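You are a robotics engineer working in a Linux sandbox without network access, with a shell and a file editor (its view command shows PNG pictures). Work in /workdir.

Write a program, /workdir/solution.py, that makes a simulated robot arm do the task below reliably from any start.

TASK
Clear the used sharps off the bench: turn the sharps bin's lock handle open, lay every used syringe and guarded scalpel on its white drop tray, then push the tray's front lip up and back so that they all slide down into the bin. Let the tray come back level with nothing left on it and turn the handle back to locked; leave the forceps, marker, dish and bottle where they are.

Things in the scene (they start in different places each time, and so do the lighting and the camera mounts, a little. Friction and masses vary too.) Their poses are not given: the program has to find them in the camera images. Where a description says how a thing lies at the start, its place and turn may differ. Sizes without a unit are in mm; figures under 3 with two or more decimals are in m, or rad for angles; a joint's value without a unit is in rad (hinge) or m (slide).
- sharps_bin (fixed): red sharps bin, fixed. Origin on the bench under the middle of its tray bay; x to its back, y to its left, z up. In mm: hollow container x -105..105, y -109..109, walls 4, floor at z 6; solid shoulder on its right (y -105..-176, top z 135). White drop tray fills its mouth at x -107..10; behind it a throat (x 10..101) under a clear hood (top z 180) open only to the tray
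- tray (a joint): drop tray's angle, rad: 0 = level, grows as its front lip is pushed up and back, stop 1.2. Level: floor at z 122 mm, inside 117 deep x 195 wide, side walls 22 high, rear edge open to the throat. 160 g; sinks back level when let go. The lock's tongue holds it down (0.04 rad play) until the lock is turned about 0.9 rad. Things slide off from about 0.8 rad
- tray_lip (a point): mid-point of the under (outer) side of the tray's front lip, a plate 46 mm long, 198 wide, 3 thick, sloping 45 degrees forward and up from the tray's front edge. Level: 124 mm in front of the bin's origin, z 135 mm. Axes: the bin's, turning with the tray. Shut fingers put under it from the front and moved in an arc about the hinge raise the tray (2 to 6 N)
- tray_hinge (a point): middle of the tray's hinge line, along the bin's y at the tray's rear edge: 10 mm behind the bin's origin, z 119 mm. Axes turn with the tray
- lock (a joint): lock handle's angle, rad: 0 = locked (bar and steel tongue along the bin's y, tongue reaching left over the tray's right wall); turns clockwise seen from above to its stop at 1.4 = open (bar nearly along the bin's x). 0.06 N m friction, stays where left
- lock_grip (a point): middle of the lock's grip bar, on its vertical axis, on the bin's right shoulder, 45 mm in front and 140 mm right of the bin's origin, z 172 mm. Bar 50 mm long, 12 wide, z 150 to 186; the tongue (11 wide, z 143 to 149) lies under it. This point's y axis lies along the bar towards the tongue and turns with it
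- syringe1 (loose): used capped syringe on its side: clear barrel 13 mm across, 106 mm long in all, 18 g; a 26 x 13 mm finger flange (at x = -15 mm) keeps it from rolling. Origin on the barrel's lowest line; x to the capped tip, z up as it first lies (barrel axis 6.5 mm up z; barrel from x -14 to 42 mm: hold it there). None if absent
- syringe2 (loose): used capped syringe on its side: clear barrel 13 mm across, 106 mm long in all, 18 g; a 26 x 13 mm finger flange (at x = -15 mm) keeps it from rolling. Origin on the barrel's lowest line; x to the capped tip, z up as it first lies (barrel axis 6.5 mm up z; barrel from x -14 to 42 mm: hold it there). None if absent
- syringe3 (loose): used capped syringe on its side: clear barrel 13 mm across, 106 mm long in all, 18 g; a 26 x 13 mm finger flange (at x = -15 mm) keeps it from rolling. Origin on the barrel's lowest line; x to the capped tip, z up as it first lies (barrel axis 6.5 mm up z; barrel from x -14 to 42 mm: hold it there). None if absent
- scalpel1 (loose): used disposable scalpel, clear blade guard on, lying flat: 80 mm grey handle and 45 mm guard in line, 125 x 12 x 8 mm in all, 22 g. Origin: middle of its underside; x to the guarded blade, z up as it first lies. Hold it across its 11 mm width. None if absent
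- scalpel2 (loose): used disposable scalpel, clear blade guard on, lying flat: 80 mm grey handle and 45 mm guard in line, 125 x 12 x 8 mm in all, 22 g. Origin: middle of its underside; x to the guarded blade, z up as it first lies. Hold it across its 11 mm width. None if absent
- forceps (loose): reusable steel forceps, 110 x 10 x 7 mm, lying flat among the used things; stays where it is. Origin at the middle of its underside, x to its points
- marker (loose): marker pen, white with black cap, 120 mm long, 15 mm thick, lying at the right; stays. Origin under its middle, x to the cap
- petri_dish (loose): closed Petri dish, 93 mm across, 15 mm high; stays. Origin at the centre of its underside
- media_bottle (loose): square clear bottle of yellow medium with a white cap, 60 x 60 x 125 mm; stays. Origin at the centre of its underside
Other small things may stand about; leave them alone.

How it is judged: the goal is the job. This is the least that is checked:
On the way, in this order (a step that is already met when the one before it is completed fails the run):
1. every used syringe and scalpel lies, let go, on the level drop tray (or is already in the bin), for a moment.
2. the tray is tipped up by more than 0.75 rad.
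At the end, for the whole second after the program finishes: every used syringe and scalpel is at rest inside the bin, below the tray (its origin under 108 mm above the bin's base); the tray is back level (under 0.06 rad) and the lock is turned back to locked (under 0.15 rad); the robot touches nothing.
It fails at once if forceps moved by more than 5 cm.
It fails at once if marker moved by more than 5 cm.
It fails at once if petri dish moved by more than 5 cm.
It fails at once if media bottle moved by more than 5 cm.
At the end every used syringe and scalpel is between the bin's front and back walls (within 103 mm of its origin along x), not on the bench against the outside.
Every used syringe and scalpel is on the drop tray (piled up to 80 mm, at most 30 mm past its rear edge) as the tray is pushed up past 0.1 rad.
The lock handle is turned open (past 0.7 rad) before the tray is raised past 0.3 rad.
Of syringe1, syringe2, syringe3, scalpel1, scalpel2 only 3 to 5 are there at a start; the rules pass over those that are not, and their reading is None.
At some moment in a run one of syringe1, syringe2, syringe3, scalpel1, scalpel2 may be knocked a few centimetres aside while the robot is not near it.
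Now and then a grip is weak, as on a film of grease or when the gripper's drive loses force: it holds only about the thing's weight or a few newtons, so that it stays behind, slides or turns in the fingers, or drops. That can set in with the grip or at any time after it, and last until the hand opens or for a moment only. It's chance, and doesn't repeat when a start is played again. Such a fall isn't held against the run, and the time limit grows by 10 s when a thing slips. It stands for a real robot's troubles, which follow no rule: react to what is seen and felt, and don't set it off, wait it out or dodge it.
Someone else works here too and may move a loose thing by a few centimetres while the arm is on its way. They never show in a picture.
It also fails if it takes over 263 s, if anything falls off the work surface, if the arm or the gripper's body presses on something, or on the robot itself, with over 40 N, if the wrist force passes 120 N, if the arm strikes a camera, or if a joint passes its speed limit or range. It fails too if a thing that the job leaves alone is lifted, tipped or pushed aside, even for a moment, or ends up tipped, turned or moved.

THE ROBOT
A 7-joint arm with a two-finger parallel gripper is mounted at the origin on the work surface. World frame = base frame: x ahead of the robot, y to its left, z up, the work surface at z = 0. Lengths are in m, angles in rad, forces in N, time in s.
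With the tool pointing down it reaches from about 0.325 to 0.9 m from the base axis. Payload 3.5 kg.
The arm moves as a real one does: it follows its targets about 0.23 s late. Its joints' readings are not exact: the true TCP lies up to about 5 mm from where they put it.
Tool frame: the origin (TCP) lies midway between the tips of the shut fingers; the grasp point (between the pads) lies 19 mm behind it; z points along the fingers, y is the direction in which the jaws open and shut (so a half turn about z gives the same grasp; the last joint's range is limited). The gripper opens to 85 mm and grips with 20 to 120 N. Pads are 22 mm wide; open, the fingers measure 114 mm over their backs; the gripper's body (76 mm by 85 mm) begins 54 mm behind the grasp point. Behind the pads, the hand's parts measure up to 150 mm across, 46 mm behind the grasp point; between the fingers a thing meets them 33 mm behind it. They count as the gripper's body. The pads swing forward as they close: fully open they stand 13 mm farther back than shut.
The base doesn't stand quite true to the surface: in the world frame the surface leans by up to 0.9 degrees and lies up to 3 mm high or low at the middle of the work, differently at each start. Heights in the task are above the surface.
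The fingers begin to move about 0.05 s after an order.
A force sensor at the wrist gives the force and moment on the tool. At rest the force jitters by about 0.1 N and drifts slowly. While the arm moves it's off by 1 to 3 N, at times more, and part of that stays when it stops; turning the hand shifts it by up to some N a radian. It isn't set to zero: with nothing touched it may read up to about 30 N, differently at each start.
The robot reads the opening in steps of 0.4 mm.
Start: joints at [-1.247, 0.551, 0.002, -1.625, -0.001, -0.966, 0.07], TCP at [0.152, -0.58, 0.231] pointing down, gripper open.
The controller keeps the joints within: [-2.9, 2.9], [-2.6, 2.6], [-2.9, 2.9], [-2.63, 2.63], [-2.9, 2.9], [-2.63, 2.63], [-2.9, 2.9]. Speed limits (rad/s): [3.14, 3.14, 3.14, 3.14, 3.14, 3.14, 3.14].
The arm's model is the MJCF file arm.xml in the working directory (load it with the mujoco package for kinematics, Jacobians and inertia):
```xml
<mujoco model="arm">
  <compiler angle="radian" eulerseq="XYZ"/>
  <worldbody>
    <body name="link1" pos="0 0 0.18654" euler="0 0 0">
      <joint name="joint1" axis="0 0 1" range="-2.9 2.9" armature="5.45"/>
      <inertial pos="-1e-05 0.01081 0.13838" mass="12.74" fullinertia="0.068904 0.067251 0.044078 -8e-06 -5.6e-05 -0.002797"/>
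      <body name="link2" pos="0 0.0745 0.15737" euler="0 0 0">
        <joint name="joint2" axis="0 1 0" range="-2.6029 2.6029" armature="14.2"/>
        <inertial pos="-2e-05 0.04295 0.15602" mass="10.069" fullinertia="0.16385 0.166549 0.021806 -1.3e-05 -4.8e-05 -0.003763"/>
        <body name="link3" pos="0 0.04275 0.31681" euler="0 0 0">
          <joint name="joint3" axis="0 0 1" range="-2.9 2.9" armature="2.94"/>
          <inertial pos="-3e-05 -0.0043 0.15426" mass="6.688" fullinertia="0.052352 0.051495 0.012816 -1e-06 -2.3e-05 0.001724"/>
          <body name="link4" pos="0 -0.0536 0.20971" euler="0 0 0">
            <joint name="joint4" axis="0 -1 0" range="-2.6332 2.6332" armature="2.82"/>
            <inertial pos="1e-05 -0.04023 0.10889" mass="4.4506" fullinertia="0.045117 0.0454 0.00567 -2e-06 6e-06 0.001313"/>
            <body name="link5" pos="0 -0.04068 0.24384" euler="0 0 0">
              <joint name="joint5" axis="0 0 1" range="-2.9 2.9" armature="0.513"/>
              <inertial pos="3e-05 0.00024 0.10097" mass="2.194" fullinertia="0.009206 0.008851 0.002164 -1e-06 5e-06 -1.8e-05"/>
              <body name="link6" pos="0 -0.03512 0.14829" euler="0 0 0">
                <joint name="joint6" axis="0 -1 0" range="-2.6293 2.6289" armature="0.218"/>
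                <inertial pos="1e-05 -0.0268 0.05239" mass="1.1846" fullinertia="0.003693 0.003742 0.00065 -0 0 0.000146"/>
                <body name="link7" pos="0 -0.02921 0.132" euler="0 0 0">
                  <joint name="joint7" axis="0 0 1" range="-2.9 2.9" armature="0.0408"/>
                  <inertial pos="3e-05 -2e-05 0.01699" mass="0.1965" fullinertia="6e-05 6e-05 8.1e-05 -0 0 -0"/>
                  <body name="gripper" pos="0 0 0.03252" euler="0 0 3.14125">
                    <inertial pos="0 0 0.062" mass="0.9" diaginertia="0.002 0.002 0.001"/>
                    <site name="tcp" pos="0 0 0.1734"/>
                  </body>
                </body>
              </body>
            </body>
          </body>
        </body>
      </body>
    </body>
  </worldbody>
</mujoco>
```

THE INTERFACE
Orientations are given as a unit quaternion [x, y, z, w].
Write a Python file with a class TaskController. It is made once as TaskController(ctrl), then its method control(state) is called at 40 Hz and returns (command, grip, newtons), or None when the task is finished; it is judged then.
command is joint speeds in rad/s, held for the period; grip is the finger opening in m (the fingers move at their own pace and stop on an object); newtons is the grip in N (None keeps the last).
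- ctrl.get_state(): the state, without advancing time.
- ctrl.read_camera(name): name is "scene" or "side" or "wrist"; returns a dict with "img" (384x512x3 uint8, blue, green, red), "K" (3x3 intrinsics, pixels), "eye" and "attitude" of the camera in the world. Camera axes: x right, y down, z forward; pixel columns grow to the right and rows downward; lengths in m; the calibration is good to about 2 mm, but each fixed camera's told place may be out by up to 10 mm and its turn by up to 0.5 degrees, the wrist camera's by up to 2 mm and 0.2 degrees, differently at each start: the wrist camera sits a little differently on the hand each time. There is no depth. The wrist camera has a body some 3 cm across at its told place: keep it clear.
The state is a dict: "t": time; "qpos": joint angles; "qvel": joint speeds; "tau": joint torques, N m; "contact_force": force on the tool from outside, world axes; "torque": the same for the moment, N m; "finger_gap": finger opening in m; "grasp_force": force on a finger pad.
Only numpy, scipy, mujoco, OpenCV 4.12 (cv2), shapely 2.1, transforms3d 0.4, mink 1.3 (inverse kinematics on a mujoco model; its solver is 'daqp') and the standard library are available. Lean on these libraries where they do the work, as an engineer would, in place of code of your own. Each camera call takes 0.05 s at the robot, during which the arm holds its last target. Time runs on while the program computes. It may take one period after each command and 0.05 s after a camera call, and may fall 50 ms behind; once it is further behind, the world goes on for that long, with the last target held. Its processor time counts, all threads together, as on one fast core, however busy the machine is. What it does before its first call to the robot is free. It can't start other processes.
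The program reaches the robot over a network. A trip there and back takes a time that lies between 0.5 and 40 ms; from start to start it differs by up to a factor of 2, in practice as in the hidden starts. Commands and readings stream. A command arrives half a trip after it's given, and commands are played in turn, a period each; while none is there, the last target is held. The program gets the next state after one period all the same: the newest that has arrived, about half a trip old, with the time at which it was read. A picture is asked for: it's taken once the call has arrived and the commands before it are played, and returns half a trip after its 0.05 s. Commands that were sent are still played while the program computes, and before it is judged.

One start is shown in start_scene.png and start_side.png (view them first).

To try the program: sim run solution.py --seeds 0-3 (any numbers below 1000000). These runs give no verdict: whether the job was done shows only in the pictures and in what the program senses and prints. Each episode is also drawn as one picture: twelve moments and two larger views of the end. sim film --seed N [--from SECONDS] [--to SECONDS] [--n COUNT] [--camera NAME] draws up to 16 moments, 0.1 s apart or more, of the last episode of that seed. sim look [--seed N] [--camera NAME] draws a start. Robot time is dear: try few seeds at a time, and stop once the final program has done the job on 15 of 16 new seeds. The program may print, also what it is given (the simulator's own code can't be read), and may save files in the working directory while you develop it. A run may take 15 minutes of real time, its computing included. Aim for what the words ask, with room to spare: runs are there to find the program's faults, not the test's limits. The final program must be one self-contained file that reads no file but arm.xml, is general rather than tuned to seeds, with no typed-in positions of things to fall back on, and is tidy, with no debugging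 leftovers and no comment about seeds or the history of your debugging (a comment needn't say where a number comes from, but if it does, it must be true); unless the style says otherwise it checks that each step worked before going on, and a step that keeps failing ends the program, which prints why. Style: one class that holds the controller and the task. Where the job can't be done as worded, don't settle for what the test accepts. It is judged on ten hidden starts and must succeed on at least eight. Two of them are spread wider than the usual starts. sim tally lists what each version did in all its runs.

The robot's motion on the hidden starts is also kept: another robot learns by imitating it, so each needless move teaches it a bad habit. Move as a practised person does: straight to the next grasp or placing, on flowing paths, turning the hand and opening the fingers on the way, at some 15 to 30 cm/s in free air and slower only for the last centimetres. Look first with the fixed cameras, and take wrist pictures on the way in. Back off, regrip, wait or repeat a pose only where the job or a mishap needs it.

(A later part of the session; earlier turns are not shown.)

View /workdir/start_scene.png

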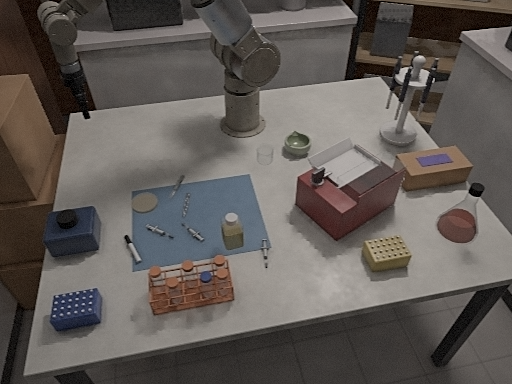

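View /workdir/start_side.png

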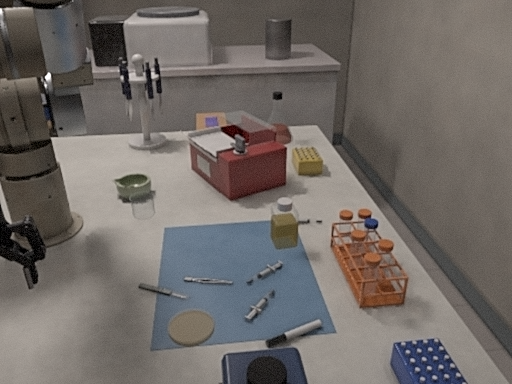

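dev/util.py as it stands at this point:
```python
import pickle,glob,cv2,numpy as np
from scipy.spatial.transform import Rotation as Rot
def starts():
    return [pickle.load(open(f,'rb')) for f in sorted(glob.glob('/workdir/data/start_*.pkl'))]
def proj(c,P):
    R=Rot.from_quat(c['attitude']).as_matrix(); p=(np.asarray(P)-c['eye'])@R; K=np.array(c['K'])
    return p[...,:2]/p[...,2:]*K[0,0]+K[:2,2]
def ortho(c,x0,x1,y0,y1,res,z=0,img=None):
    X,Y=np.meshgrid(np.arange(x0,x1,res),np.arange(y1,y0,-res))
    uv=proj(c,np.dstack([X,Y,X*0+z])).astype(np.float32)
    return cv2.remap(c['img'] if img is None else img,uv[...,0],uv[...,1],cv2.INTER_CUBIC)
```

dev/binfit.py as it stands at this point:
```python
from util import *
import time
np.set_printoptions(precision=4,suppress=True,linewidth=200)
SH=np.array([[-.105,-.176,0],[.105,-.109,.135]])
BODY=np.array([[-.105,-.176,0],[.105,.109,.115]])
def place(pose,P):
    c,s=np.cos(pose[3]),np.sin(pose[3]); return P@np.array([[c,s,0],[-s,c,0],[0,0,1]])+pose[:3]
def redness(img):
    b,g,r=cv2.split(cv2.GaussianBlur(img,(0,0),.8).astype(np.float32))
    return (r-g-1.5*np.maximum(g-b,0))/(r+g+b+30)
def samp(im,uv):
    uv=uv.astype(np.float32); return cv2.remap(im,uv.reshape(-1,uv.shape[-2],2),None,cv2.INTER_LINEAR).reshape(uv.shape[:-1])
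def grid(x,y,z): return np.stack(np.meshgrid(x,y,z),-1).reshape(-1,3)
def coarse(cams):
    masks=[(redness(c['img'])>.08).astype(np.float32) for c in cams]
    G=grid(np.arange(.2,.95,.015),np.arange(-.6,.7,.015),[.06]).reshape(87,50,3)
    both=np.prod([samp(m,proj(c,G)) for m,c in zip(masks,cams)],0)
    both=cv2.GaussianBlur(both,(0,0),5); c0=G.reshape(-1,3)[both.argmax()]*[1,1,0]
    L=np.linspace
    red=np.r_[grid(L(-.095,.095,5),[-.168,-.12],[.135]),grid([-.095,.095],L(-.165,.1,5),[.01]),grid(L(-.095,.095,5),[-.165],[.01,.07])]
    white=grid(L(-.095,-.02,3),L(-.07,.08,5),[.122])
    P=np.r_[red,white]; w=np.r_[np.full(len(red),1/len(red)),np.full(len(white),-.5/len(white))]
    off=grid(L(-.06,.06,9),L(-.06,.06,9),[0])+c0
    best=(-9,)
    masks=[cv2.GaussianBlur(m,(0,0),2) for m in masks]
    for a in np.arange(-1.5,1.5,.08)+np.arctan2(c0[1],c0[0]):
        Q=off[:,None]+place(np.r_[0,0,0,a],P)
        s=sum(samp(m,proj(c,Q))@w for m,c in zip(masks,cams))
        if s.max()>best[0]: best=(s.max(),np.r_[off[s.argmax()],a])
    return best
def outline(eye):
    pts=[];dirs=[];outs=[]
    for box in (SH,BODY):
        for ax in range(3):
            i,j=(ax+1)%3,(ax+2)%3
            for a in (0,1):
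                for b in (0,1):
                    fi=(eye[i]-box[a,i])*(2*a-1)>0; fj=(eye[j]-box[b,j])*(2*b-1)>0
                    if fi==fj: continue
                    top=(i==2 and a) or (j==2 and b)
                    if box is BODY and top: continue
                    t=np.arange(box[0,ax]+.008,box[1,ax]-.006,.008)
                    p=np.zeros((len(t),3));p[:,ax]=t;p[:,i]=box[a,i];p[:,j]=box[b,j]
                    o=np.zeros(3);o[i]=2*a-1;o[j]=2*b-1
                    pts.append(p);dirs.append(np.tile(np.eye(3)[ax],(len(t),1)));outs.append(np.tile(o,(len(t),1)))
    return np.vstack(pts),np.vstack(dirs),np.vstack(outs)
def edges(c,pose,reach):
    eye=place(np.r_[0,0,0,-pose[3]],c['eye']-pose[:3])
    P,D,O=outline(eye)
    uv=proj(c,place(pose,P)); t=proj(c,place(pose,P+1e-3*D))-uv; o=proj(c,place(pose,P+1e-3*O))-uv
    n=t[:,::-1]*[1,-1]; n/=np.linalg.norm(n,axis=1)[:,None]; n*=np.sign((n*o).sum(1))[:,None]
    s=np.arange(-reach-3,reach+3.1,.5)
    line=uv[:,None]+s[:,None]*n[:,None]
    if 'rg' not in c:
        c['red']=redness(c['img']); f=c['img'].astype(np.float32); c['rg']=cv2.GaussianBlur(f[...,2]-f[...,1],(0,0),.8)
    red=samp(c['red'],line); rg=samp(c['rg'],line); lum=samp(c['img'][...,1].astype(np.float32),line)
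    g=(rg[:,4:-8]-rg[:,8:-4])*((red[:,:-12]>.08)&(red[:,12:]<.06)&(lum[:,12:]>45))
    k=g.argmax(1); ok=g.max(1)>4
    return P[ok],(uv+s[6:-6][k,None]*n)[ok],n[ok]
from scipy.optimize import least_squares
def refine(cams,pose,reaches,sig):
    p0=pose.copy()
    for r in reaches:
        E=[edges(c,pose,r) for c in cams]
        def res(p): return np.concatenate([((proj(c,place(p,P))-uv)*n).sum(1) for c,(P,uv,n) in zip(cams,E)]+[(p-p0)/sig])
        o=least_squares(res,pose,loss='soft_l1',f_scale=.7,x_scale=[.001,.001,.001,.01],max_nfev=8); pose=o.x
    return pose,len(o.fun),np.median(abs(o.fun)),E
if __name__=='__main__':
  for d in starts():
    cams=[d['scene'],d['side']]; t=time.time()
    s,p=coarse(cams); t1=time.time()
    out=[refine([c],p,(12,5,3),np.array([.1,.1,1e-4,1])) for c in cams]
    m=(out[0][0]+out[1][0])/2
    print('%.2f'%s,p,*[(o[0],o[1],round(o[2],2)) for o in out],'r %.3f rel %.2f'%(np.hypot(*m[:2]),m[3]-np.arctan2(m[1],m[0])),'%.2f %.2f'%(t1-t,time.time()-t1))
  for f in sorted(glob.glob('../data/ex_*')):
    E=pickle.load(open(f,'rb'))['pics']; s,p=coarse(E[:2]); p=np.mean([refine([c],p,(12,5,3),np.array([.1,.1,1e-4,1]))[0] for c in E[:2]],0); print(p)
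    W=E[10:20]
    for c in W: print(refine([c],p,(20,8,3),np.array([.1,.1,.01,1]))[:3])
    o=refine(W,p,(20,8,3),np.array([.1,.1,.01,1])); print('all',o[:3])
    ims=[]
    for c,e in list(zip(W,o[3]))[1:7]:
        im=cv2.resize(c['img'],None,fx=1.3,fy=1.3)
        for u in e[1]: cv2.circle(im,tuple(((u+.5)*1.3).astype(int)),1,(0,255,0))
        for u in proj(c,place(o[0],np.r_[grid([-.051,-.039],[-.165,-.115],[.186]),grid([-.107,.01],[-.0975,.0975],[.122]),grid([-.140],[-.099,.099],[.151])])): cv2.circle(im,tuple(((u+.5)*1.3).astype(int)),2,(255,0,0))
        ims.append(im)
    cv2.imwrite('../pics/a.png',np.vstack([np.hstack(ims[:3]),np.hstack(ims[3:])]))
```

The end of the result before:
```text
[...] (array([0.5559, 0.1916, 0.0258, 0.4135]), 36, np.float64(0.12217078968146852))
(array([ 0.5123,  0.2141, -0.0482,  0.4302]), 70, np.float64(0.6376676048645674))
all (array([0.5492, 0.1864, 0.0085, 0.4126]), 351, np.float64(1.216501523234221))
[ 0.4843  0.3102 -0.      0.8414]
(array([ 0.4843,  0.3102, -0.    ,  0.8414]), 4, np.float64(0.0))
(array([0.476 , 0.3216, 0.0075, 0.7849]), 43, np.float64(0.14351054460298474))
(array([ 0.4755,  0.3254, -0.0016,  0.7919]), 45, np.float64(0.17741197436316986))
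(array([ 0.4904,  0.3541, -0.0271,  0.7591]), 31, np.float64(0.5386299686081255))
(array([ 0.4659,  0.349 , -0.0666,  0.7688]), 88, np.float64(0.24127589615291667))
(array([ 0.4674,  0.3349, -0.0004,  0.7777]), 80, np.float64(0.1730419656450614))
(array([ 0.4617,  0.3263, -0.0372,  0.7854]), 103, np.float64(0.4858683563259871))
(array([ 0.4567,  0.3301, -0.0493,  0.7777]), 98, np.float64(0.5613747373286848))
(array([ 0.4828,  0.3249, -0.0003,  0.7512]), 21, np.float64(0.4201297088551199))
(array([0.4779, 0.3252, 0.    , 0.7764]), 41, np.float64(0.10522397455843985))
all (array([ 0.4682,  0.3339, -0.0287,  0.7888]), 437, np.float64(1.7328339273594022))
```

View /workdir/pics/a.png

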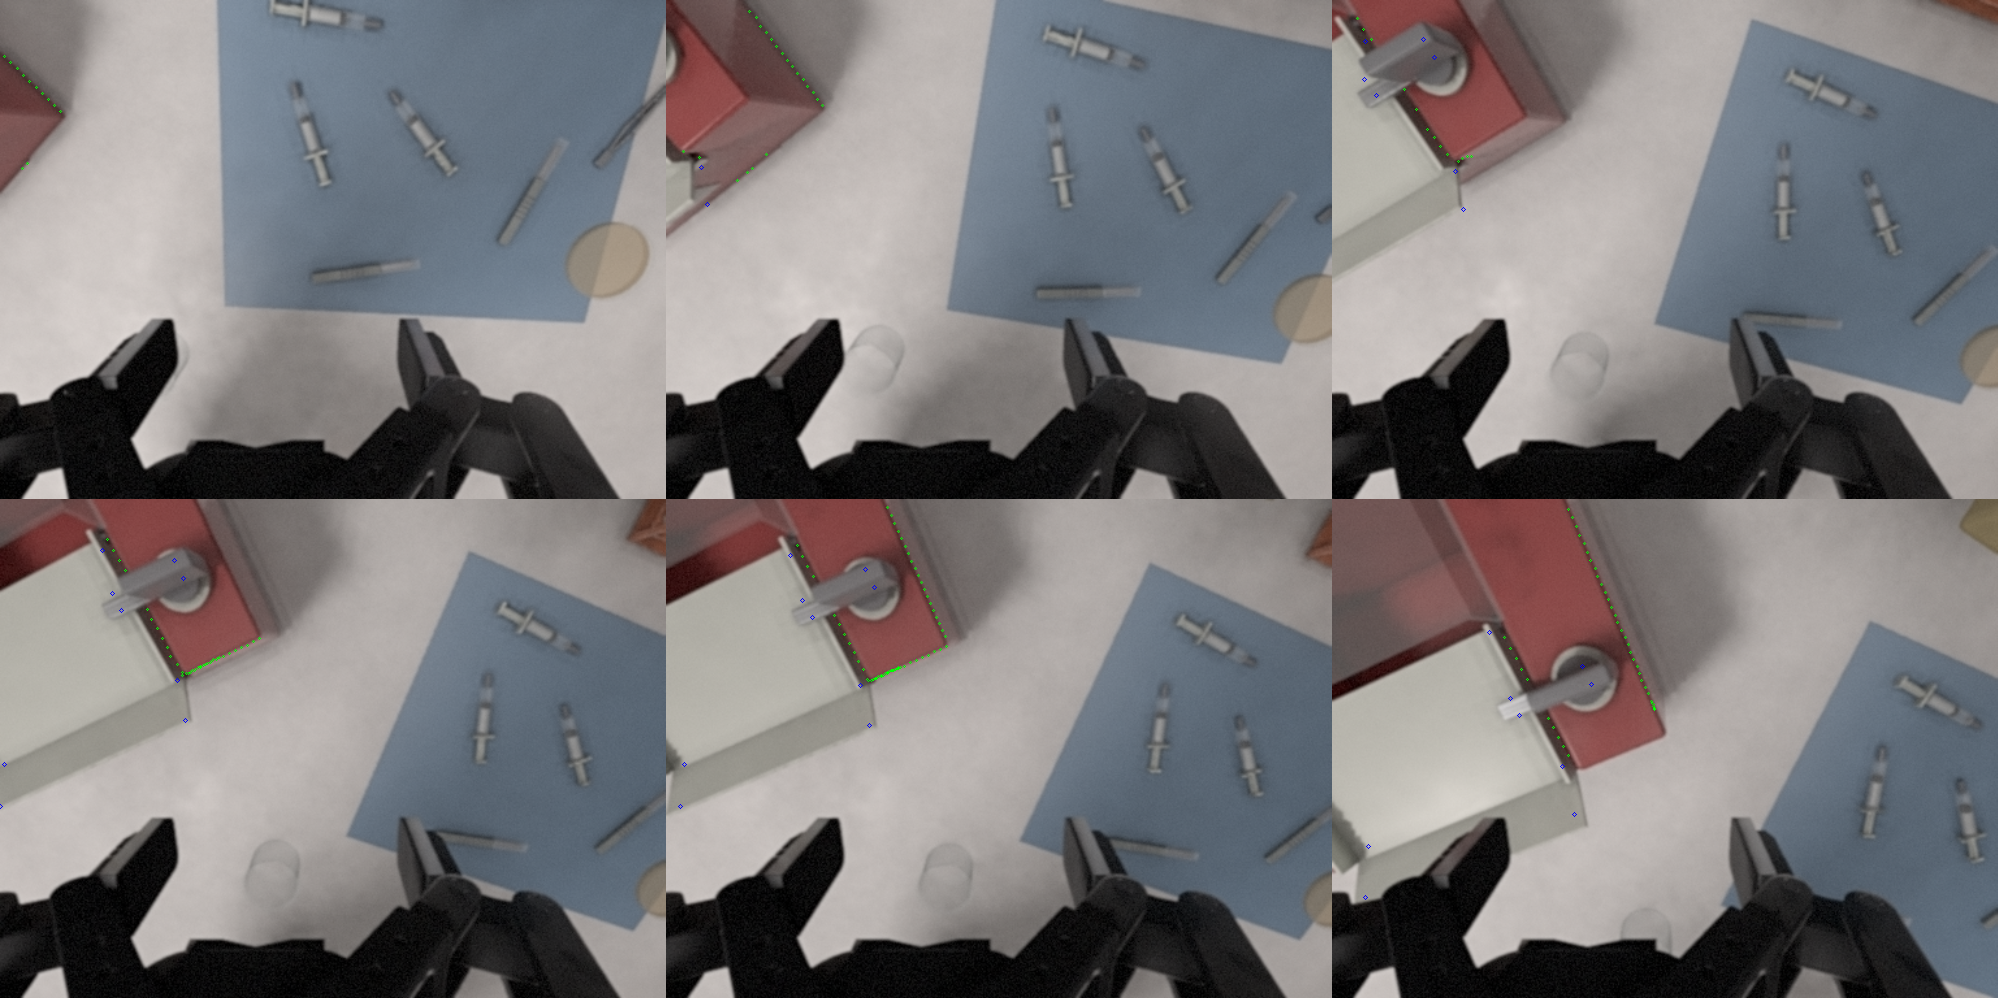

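```bash
cd /workdir/dev; cat > o3.py <<'E'
from util import *
rows=[]
for f in sorted(glob.glob('../data/ex_*')):
    E=pickle.load(open(f,'rb'))['pics']
    ims=[]
    for k in (6,8,9,10,11,12,15,19,20,23):
        im=ortho(E[k],.35,.55,-.42,-.12,.001,.005); im[::50]=(0,255,255); im[:,::50]=(0,255,255); ims.append(im)
    rows.append(np.hstack(ims))
for f in sorted(glob.glob('../data/ex_*')):
    E=pickle.load(open(f,'rb'))['pics']
    ims=[]
    y=0 if len(rows)==2 else .1
    for k in (11,12,13,14,15,16,17,18,19,20):
        im=ortho(E[k],.45,.65,-.05+y,.25+y,.001,.135)[:300,:200].copy(); im[::50]=(0,255,255); im[:,::50]=(0,255,255); ims.append(im)
    rows.append(np.hstack(ims))
w=min(r.shape[1] for r in rows)
cv2.imwrite('../pics/a.png',np.vstack([r[:,:w] for r in rows]))
E
python o3.py
```

View /workdir/pics/a.png

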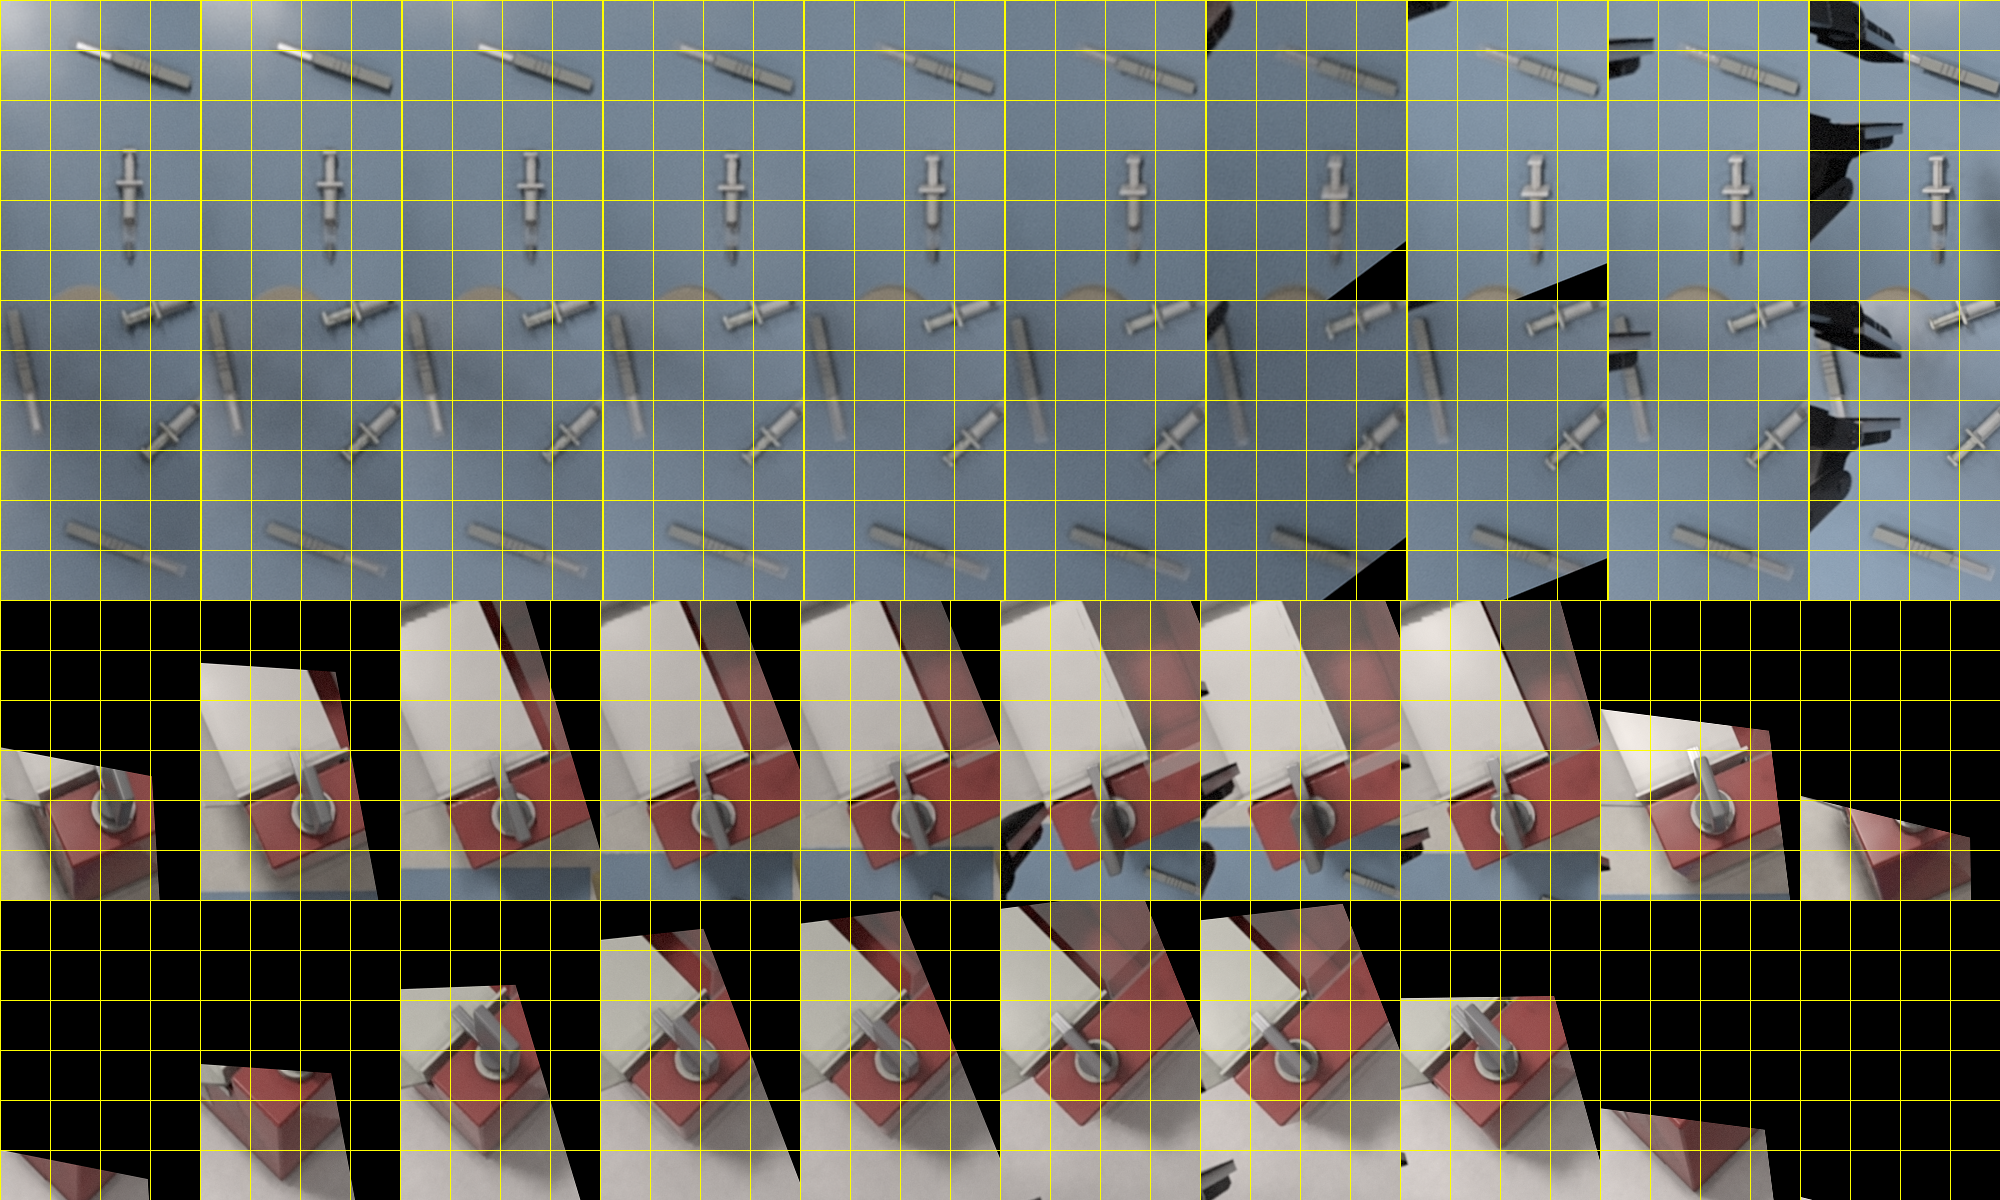

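```bash
cd /workdir/dev; cat > binfit2.py <<'E'
from binfit import *
from scipy.optimize import minimize
BOXES=[grid([-.105,.105],[-.176,-.109],[0,.135]),grid([-.105,.105],[-.176,.109],[0,.118]),grid([.101,.105],[-.109,.109],[0,.18])]
TRAY=np.r_[grid([-.107,.01],[-.1,.1],[.122,.14]),grid([-.14],[-.1,.1],[.15])]
ALL=np.vstack(BOXES+[TRAY])
def overlap(c,pose):
    uv=((proj(c,place(pose,ALL))-c['corner'])*16).astype(np.int32)
    m=np.zeros(c['mask'].shape,np.uint8)
    for part,v in zip((uv[:8],uv[8:16],uv[16:24],uv[24:]),(1,1,1,0)): cv2.fillConvexPoly(m,cv2.convexHull(part),v,shift=4)
    return cv2.sumElems(cv2.multiply(c['mask'],m,dtype=cv2.CV_32F))[0]/c['area']
def coarse2(cams):
    masks=[(redness(c['img'])>.08).astype(np.float32) for c in cams]
    G=grid(np.arange(.2,.95,.015),np.arange(-.6,.7,.015),[.06]).reshape(87,50,3)
    both=np.prod([samp(m,proj(c,G)) for m,c in zip(masks,cams)],0)
    both=cv2.GaussianBlur(both,(0,0),5); c0=G.reshape(-1,3)[both.argmax()]
    for c,m in zip(cams,masks):
        c['corner']=np.maximum(proj(c,c0).astype(int)-90,0); u,v=c['corner']
        c['mask']=m[v:v+180,u:u+180]-.45; c['area']=m[v:v+180,u:u+180].sum()*.55
    def cost(p): return -sum(overlap(c,np.r_[p[:2],0,p[2]]) for c in cams)/2
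    out=[]
    for a in np.arctan2(c0[1],c0[0])+np.array([-.7,0,.7]):
        p=np.r_[place(np.r_[c0,a],np.array([0,.05,0]))[:2],a]
        out.append(minimize(cost,p,method='Nelder-Mead',options=dict(initial_simplex=np.vstack([p,p+np.diag([.03,.03,.25])]),maxfev=70)))
    o=min(out,key=lambda o:o.fun)
    return [round(o.fun,2) for o in out],np.r_[o.x[:2],0,o.x[2]]
def outline2():
    P=[];N=[]
    for a,b,n in (((-.105,-.172),(-.105,-.113),(-1,0)),((.105,-.172),(.105,-.113),(1,0)),((-.1,-.176),(.1,-.176),(0,-1)),((-.1,-.109),(0,-.109),(0,1))):
        p=np.linspace(a,b,20); P.append(np.c_[p,np.full(20,.135)]); N.append(np.tile(n+(0,),(20,1)))
    a=np.linspace(0,2*np.pi,40,endpoint=False); n=np.c_[np.cos(a),np.sin(a),0*a]
    P.append(n*RAD+[-.045,-.14,DZ]);N.append(-n)
    return np.vstack(P),np.vstack(N).astype(float)
RAD=.022;DZ=.137
def edges2(c,pose,reach):
    P,N=outline2()
    uv=proj(c,place(pose,P))
    s=np.arange(-reach-.003,reach+.0031,.0005)
    line=proj(c,place(pose,P[:,None]+s[:,None]*N[:,None]))
    if 'rg' not in c:
        c['red']=redness(c['img']); f=c['img'].astype(np.float32); c['rg']=cv2.GaussianBlur(f[...,2]-f[...,1],(0,0),.8)
    red=samp(c['red'],line); rg=samp(c['rg'],line); lum=samp(c['img'][...,1].astype(np.float32),line)
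    g=(rg[:,4:-8]-rg[:,8:-4])*((red[:,:-12]>.12)&(red[:,12:]<.5*red[:,:-12]))
    k=g.argmax(1); ok=(g.max(1)>8)&((line>2)&(line<[509,381])).all((1,2))
    t=proj(c,place(pose,P+1e-3*np.cross(N,[0,0,1])))-uv
    n=t[:,::-1]*[1,-1]; n/=np.linalg.norm(n,axis=1)[:,None]
    return P[ok],line[np.arange(len(P)),k+6][ok],n[ok]
def refine2(cams,pose,reaches,sig):
    p0=pose.copy()
    for r in reaches:
        E=[edges2(c,pose,r) for c in cams]
        def res(p): return np.concatenate([((proj(c,place(p,P))-uv)*n).sum(1) for c,(P,uv,n) in zip(cams,E)]+[(p-p0)/sig])
        o=least_squares(res,pose,loss='soft_l1',f_scale=.5,x_scale=[.001,.001,.001,.01],max_nfev=8); pose=o.x
    return pose,len(o.fun),np.median(abs(o.fun)),E
if __name__=='__main__':
  for d in starts():
    cams=[d['scene'],d['side']]; t=time.time()
    s,m=coarse2(cams); t1=time.time()
    print(s,m,'r %.3f rel %.2f'%(np.hypot(*m[:2]),m[3]-np.arctan2(m[1],m[0])),'%.2f'%(t1-t))
  for f in sorted(glob.glob('../data/ex_*')):
    E=pickle.load(open(f,'rb'))['pics']; s,p=coarse2(E[:2]); print(p)
    W=E[12:20]
    for c in W: print(refine2([c],p,(.025,.008,.004),np.array([.1,.1,.003,1]))[:3])
    o=refine2(W,p,(.025,.008,.004),np.array([.1,.1,.01,1])); print('all',o[:3])
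    ims=[]
    for c,e in list(zip(W,o[3]))[1:7]:
        im=cv2.resize(c['img'],None,fx=1.3,fy=1.3)
        for u in e[1]: cv2.circle(im,tuple(((u+.5)*1.3).astype(int)),1,(0,255,0))
        for u in proj(c,place(o[0],np.r_[grid([-.051,-.039],[-.165,-.115],[.186]),grid([-.107,.01],[-.0975,.0975],[.122]),grid([-.140],[-.099,.099],[.151])])): cv2.circle(im,tuple(((u+.5)*1.3).astype(int)),2,(255,0,0))
        ims.append(im)
    cv2.imwrite('../pics/a.png',np.vstack([np.hstack(ims[:3]),np.hstack(ims[3:])]))
E
python binfit2.py
```

View /workdir/pics/a.png

```text
[np.float64(-0.3), np.float64(-0.52), np.float64(-0.52)] [0.4865 0.2975 0.     0.9643] r 0.570 rel 0.42 0.08
[np.float64(-0.4), np.float64(-0.4), np.float64(-0.4)] [0.5506 0.1962 0.     0.3305] r 0.585 rel -0.01 0.08
[np.float64(-0.74), np.float64(-0.74), np.float64(-0.74)] [0.476  0.3173 0.     0.4262] r 0.572 rel -0.16 0.08
[np.float64(-0.48), np.float64(-0.58), np.float64(-0.58)] [0.5274 0.2961 0.     0.6013] r 0.605 rel 0.09 0.07
[np.float64(-0.38), np.float64(-0.45), np.float64(-0.45)] [0.5209 0.2917 0.     0.598 ] r 0.597 rel 0.09 0.08
[np.float64(-0.75), np.float64(-0.75), np.float64(-0.75)] [0.4673 0.2781 0.     0.3948] r 0.544 rel -0.14 0.08
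[np.float64(-0.36), np.float64(-0.5), np.float64(-0.5)] [0.5734 0.2469 0.     0.6183] r 0.624 rel 0.21 0.08
[np.float64(-0.71), np.float64(-0.71), np.float64(-0.71)] [0.5298 0.2069 0.     0.438 ] r 0.569 rel 0.07 0.08
[np.float64(-0.3), np.float64(-0.39), np.float64(-0.46)] [0.5702 0.1638 0.     1.0349] r 0.593 rel 0.76 0.08
[np.float64(-0.4), np.float64(-0.51), np.float64(-0.51)] [0.5187 0.2645 0.     0.7651] r 0.582 rel 0.29 0.08
[np.float64(-0.25), np.float64(-0.24), np.float64(-0.25)] [0.4988 0.2998 0.     0.3149] r 0.582 rel -0.23 0.08
[np.float64(-0.59), np.float64(-0.6), np.float64(-0.6)] [0.5726 0.2169 0.     0.3249] r 0.612 rel -0.04 0.08
[np.float64(-0.62), np.float64(-0.61), np.float64(-0.62)] [0.5167 0.1816 0.     0.4718] r 0.548 rel 0.13 0.08
[np.float64(-0.5), np.float64(-0.64), np.float64(-0.64)] [0.4932 0.3261 0.     0.4506] r 0.591 rel -0.13 0.08
[np.float64(-0.33), np.float64(-0.5), np.float64(-0.51)] [0.5642 0.1809 0.     0.9057] r 0.593 rel 0.60 0.08
[np.float64(-0.39), np.float64(-0.56), np.float64(-0.56)] [0.6402 0.1351 0.     0.4139] r 0.654 rel 0.21 0.07
[0.5506 0.1962 0.     0.3305]
(array([0.5466, 0.1833, 0.0033, 0.4195]), 75, np.float64(0.27886045430044143))
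(array([ 0.5479,  0.1828, -0.003 ,  0.4139]), 69, np.float64(0.3158112141578424))
(array([ 0.5474,  0.1818, -0.0035,  0.4172]), 78, np.float64(0.4571718877563713))
(array([ 0.5478,  0.181 , -0.0049,  0.4143]), 73, np.float64(0.32091180053493773))
(array([0.5501, 0.1844, 0.0028, 0.4088]), 85, np.float64(0.7204389911916546))
(array([0.55  , 0.1841, 0.0025, 0.4094]), 86, np.float64(0.7613548874191435))
(array([ 0.5471,  0.1808, -0.0058,  0.414 ]), 68, np.float64(0.33993931040323255))
(array([0.5469, 0.1827, 0.0024, 0.4222]), 66, np.float64(0.4619211768538478))
all (array([0.5488, 0.1833, 0.001 , 0.4095]), 586, np.float64(0.8671442702989369))
[0.4865 0.2975 0.     0.9643]
(array([0.4895, 0.31  , 0.0004, 0.7749]), 20, np.float64(0.14963268200432167))
(array([ 0.4798,  0.2589, -0.0042,  1.1232]), 15, np.float64(1.3396178519529123))
(array([ 0.4925,  0.3049, -0.0002,  0.798 ]), 20, np.float64(0.18145106735766137))
(array([0.4921, 0.3082, 0.    , 0.7866]), 22, np.float64(0.07609195854039896))
(array([ 0.4796,  0.3214, -0.0037,  0.7823]), 82, np.float64(0.699254170904064))
(array([ 0.4794,  0.3203, -0.0018,  0.7884]), 74, np.float64(0.6318212626763768))
(array([ 0.4894,  0.3104, -0.0013,  0.7887]), 26, np.float64(0.2205245035305048))
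(array([0.4865, 0.2975, 0.    , 0.9643]), 4, np.float64(0.0))
all (array([ 0.4815,  0.3182, -0.0049,  0.7873]), 205, np.float64(0.35083452990443575))
```

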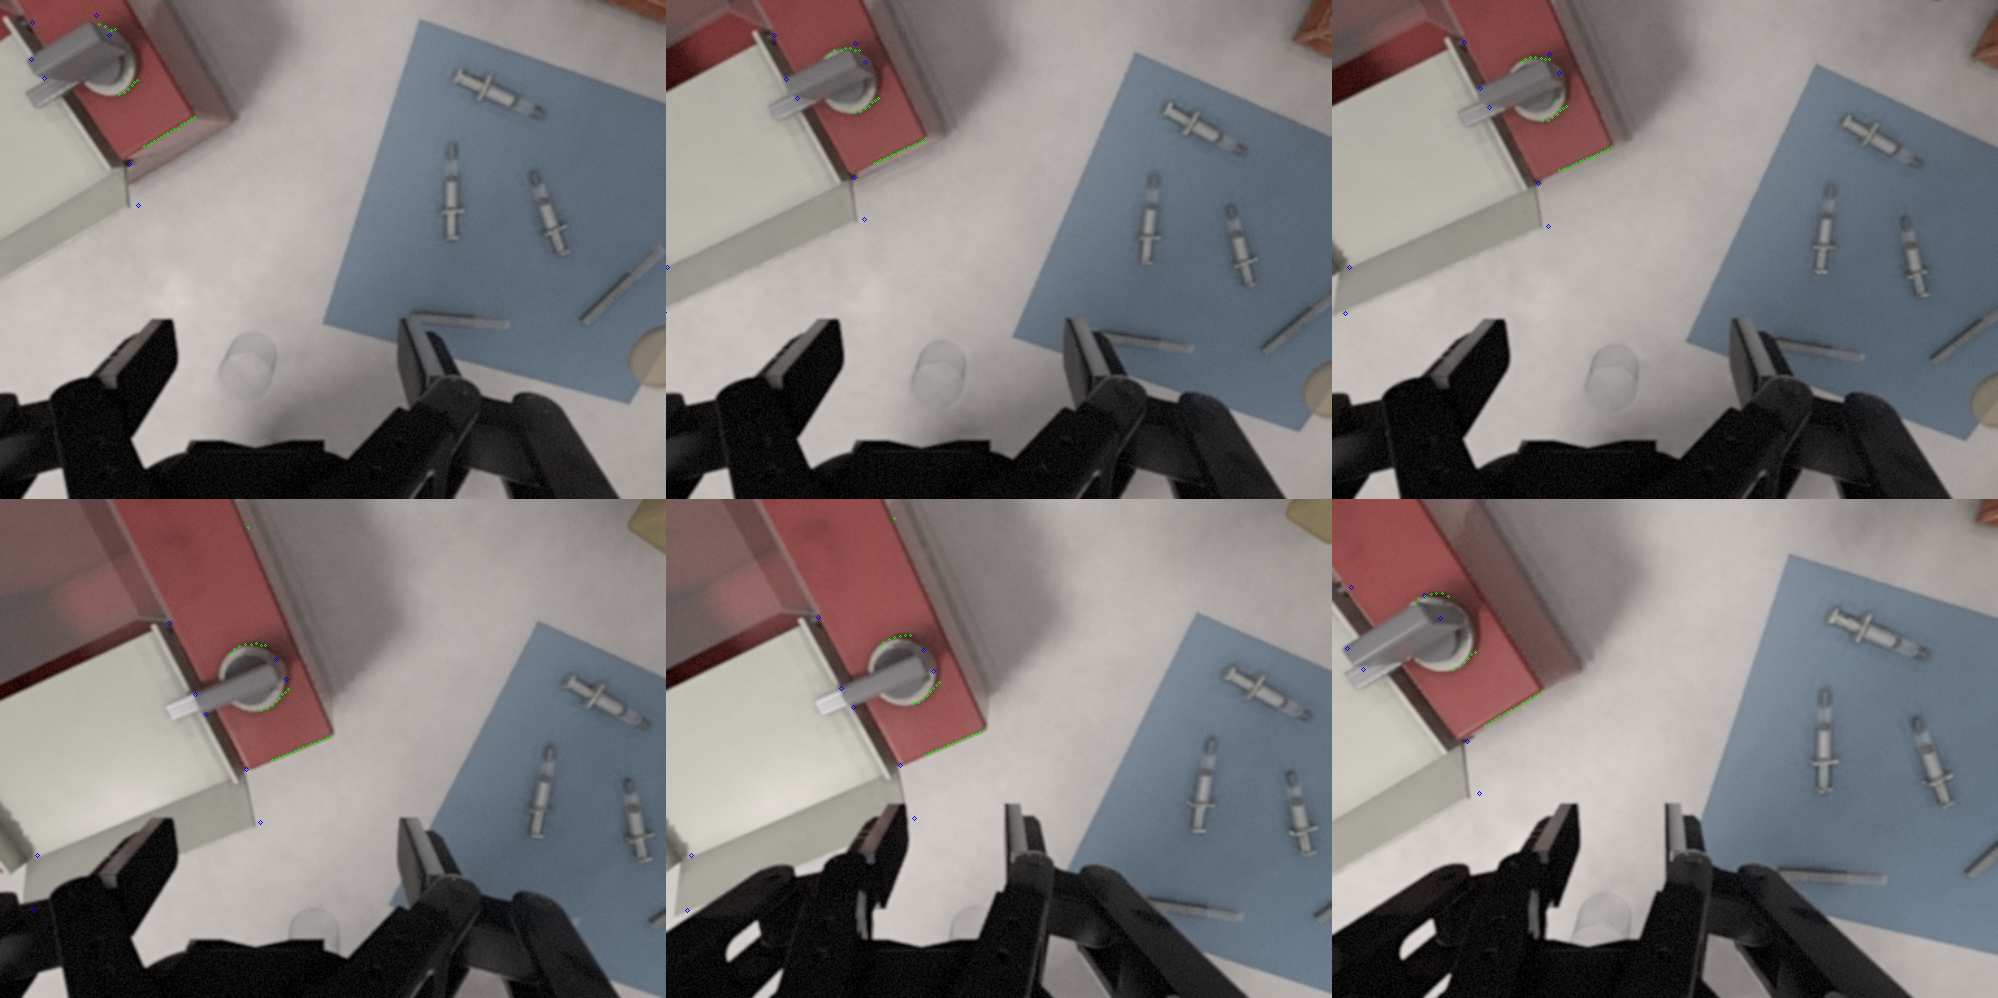

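```bash
cd /workdir/dev; cat > o4.py <<'E'
from binfit2 import *
D=starts()
rows=[]
for n,sl in (('scene',np.s_[110:280,250:420]),('side',np.s_[70:240,160:330])):
    rows.append(np.hstack([D[k][n]['img'][sl] for k in (0,1,4,6,8,10,14,15)]))
    rows.append(np.hstack([cv2.applyColorMap(np.clip(redness(D[k][n]['img'])[sl]*1000+50,0,255).astype(np.uint8),cv2.COLORMAP_JET) for k in (0,1,4,6,8,10,14,15)]))
cv2.imwrite('../pics/b.png',cv2.resize(np.vstack(rows),None,fx=1.4,fy=1.4))
ims=[]
for f,p in zip(sorted(glob.glob('../data/ex_*')),([.5488,.1833,0,.4095],[.474,.328,0,.787])):
    E=pickle.load(open(f,'rb'))['pics']
    p=refine2(E[12:20],np.array(p),(.02,.01,.004),np.array([.1,.1,.01,1]))[0];print(p)
    for k in (15,16):
        c=E[k]
        G=grid(np.arange(-.15,.11,.0005),np.arange(-.04,-.2,-.0005),[.135]).reshape(-1,520,3)
        uv=proj(c,place(p,G)).astype(np.float32); im=cv2.remap(c['img'],uv,None,cv2.INTER_CUBIC)
        for x in (-.105,-.045,.01,.105): im[:,round((x+.15)/.0005)]=(0,255,0)
        for y in (-.109,-.14,-.176): im[round((-.04-y)/.0005)]=(0,255,0)
        ims.append(im)
cv2.imwrite('../pics/a.png',cv2.resize(np.vstack([np.hstack(ims[:2]),np.hstack(ims[2:])]),None,fx=1.6,fy=1.6))
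E
python o4.py
```

View /workdir/pics/a.png

View /workdir/pics/b.png

```text
[0.5489 0.1833 0.0009 0.4088]
[ 0.4805  0.3221 -0.0007  0.7739]
```

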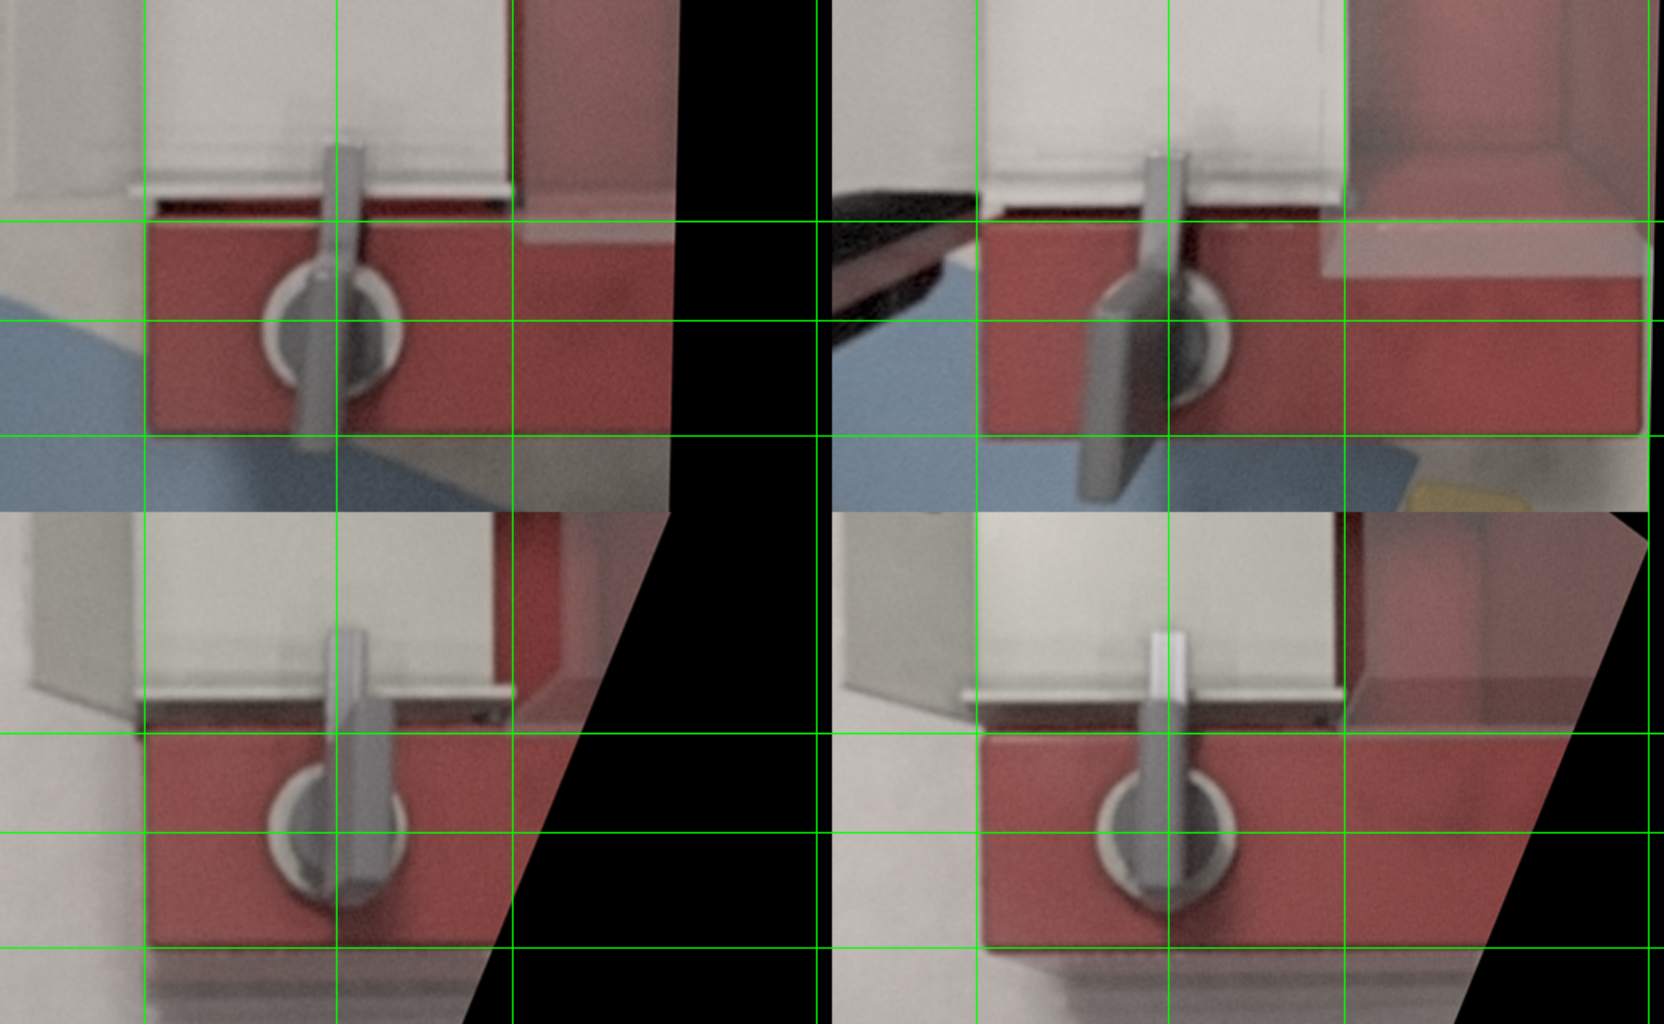

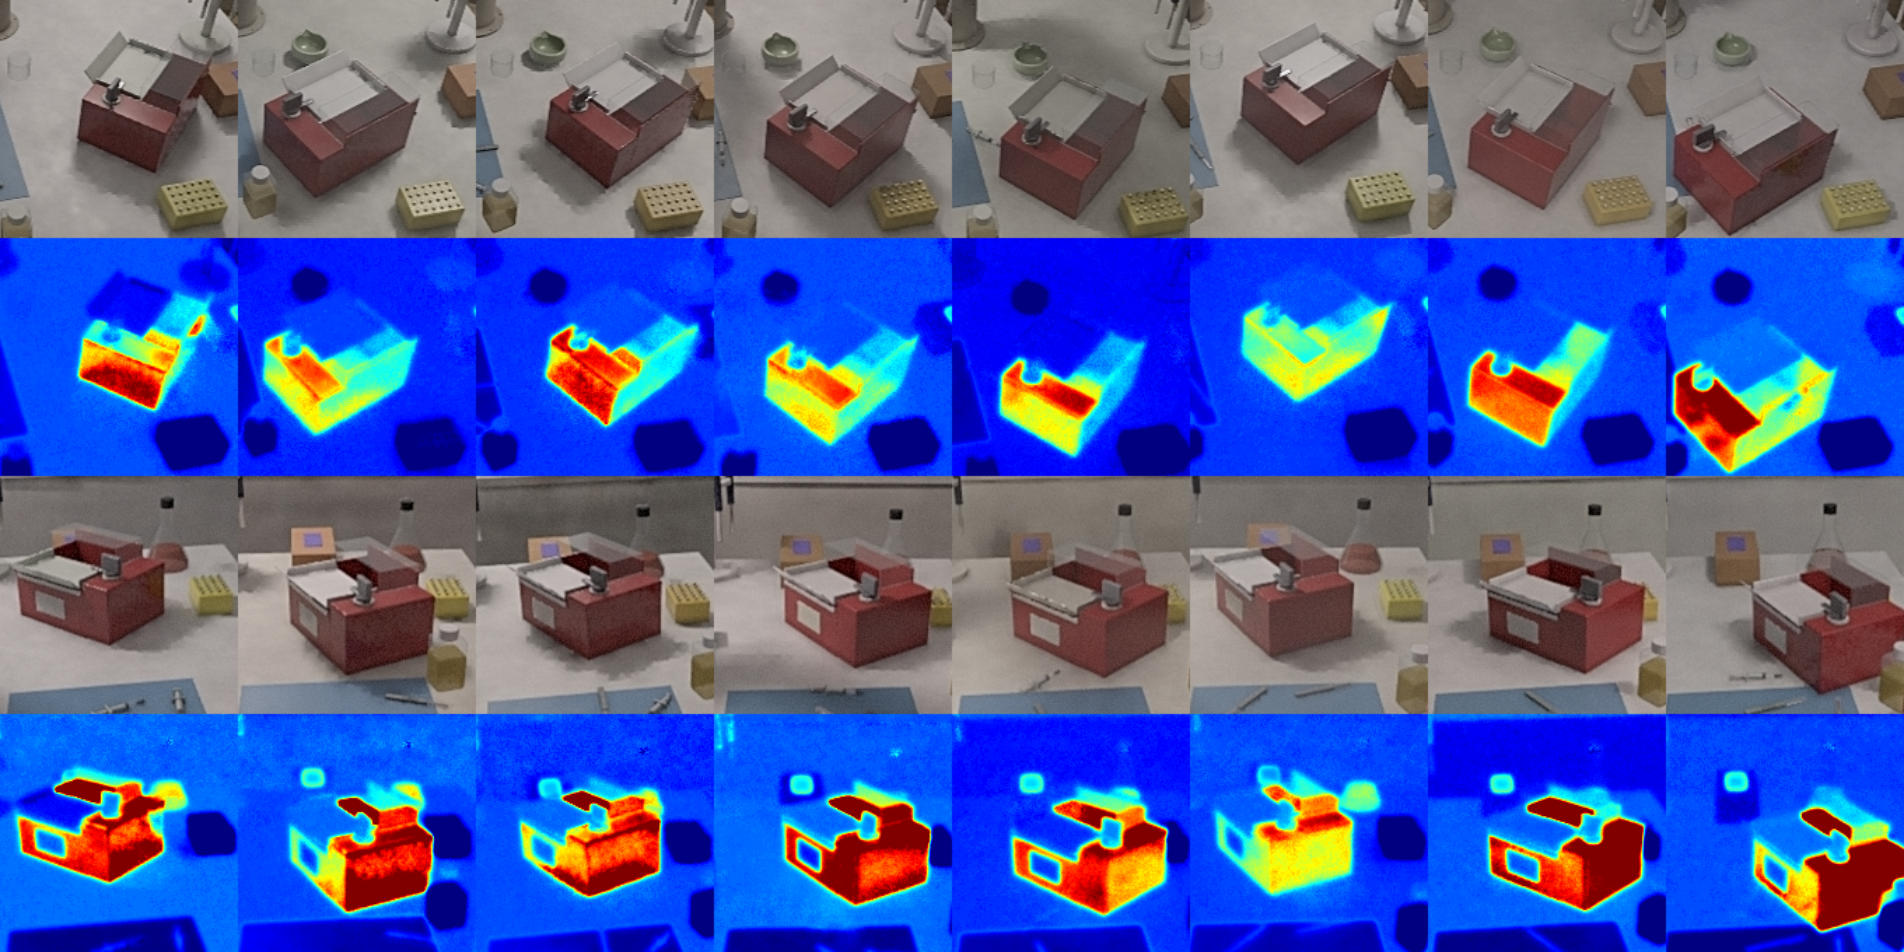

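```bash
cd /workdir/dev; python - <<'E'
s=open('binfit2.py').read()
s=s.replace("masks=[(redness(c['img'])>.08).astype(np.float32) for c in cams]","masks=[(redness(bal(c))>.03).astype(np.float32) for c in cams]")
s=s.replace("def coarse2","""def bal(c):
    uv=proj(c,grid(np.linspace(.1,.9,30),np.linspace(-.5,.6,30),[0])).astype(np.float32)
    px=cv2.remap(c['img'],uv[None],None,0)[0].astype(float); px=px[px.min(1)>.75*px.max(1)+1]
    w=np.median(px/px.mean(1,keepdims=True),0)
    return np.clip(c['img']/w,0,255).astype(np.uint8)
def coarse2""")
s=s.replace(",((-.1,-.109),(0,-.109),(0,1))","")
open('binfit2.py','w').write(s)
E
python binfit2.py | sed 's/np.float64//g'
```

```text
[(-0.73), (-0.73), (-0.73)] [0.49   0.3183 0.     0.7921] r 0.584 rel 0.22 0.09
[(-0.78), (-0.78), (-0.78)] [0.5455 0.1879 0.     0.3773] r 0.577 rel 0.05 0.08
[(-0.81), (-0.81), (-0.81)] [0.4773 0.3113 0.     0.4071] r 0.570 rel -0.17 0.08
[(-0.57), (-0.77), (-0.77)] [0.5308 0.2968 0.     0.6215] r 0.608 rel 0.11 0.08
[(-0.59), (-0.8), (-0.8)] [0.531  0.2972 0.     0.4879] r 0.608 rel -0.02 0.08
[(-0.83), (-0.83), (-0.83)] [0.4627 0.2725 0.     0.4021] r 0.537 rel -0.13 0.08
[(-0.53), (-0.82), (-0.82)] [0.5789 0.2482 0.     0.5454] r 0.630 rel 0.14 0.08
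[(-0.54), (-0.8), (-0.8)] [0.5267 0.2011 0.     0.4864] r 0.564 rel 0.12 0.08
[(-0.68), (-0.67), (-0.68)] [0.5861 0.1933 0.     0.7338] r 0.617 rel 0.42 0.08
[(-0.54), (-0.78), (-0.78)] [0.5215 0.2602 0.     0.7134] r 0.583 rel 0.25 0.08
[(-0.64), (-0.8), (-0.8)] [0.4904 0.2893 0.     0.4609] r 0.569 rel -0.07 0.08
[(-0.8), (-0.8), (-0.8)] [0.5683 0.215  0.     0.4172] r 0.608 rel 0.06 0.08
[(-0.71), (-0.71), (-0.71)] [0.5151 0.1838 0.     0.4543] r 0.547 rel 0.11 0.08
[(-0.79), (-0.8), (-0.8)] [0.493  0.3231 0.     0.4815] r 0.589 rel -0.10 0.08
[(-0.66), (-0.68), (-0.68)] [0.5752 0.2002 0.     0.766 ] r 0.609 rel 0.43 0.08
[(-0.67), (-0.67), (-0.67)] [0.6421 0.1339 0.     0.4131] r 0.656 rel 0.21 0.08
[0.5455 0.1879 0.     0.3773]
(array([0.5481, 0.1833, 0.0028, 0.4113]), 68, (0.1326891955245393))
(array([ 0.5479,  0.1828, -0.0029,  0.4137]), 69, (0.3713402601924574))
(array([ 0.547 ,  0.1808, -0.0057,  0.4201]), 70, (0.3987221621904403))
(array([ 0.5473,  0.1804, -0.0058,  0.4178]), 69, (0.39315763225779166))
(array([ 0.5469,  0.177 , -0.007 ,  0.4171]), 69, (0.38834728350038195))
(array([ 0.5466,  0.1774, -0.0067,  0.4187]), 69, (0.42242344437902146))
(array([ 0.5471,  0.1807, -0.0056,  0.4153]), 66, (0.4561280155162283))
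(array([0.5478, 0.183 , 0.0013, 0.4163]), 62, (0.1026040630493516))
all (array([0.5485, 0.1827, 0.0007, 0.4124]), 515, (0.6879550904194199))
[0.49   0.3183 0.     0.7921]
(array([0.4768, 0.3186, 0.0008, 0.7971]), 31, (0.26499741507369867))
(array([0.4807, 0.3172, 0.0111, 0.7789]), 61, (0.3905809133116898))
(array([ 0.4805,  0.322 , -0.0009,  0.7743]), 62, (0.14138123430475857))
(array([ 0.48  ,  0.3219, -0.0014,  0.7782]), 64, (0.21859280421281296))
(array([ 0.4791,  0.3211, -0.0059,  0.7841]), 70, (0.4295380537545809))
(array([ 0.4792,  0.3215, -0.0058,  0.7828]), 72, (0.4700888839719586))
(array([0.4804, 0.3202, 0.0011, 0.7837]), 68, (0.47563596221602106))
(array([0.49  , 0.3183, 0.    , 0.7921]), 4, (0.0))
all (array([ 0.4802,  0.3217, -0.0025,  0.7782]), 413, (0.5545625110275267))
```

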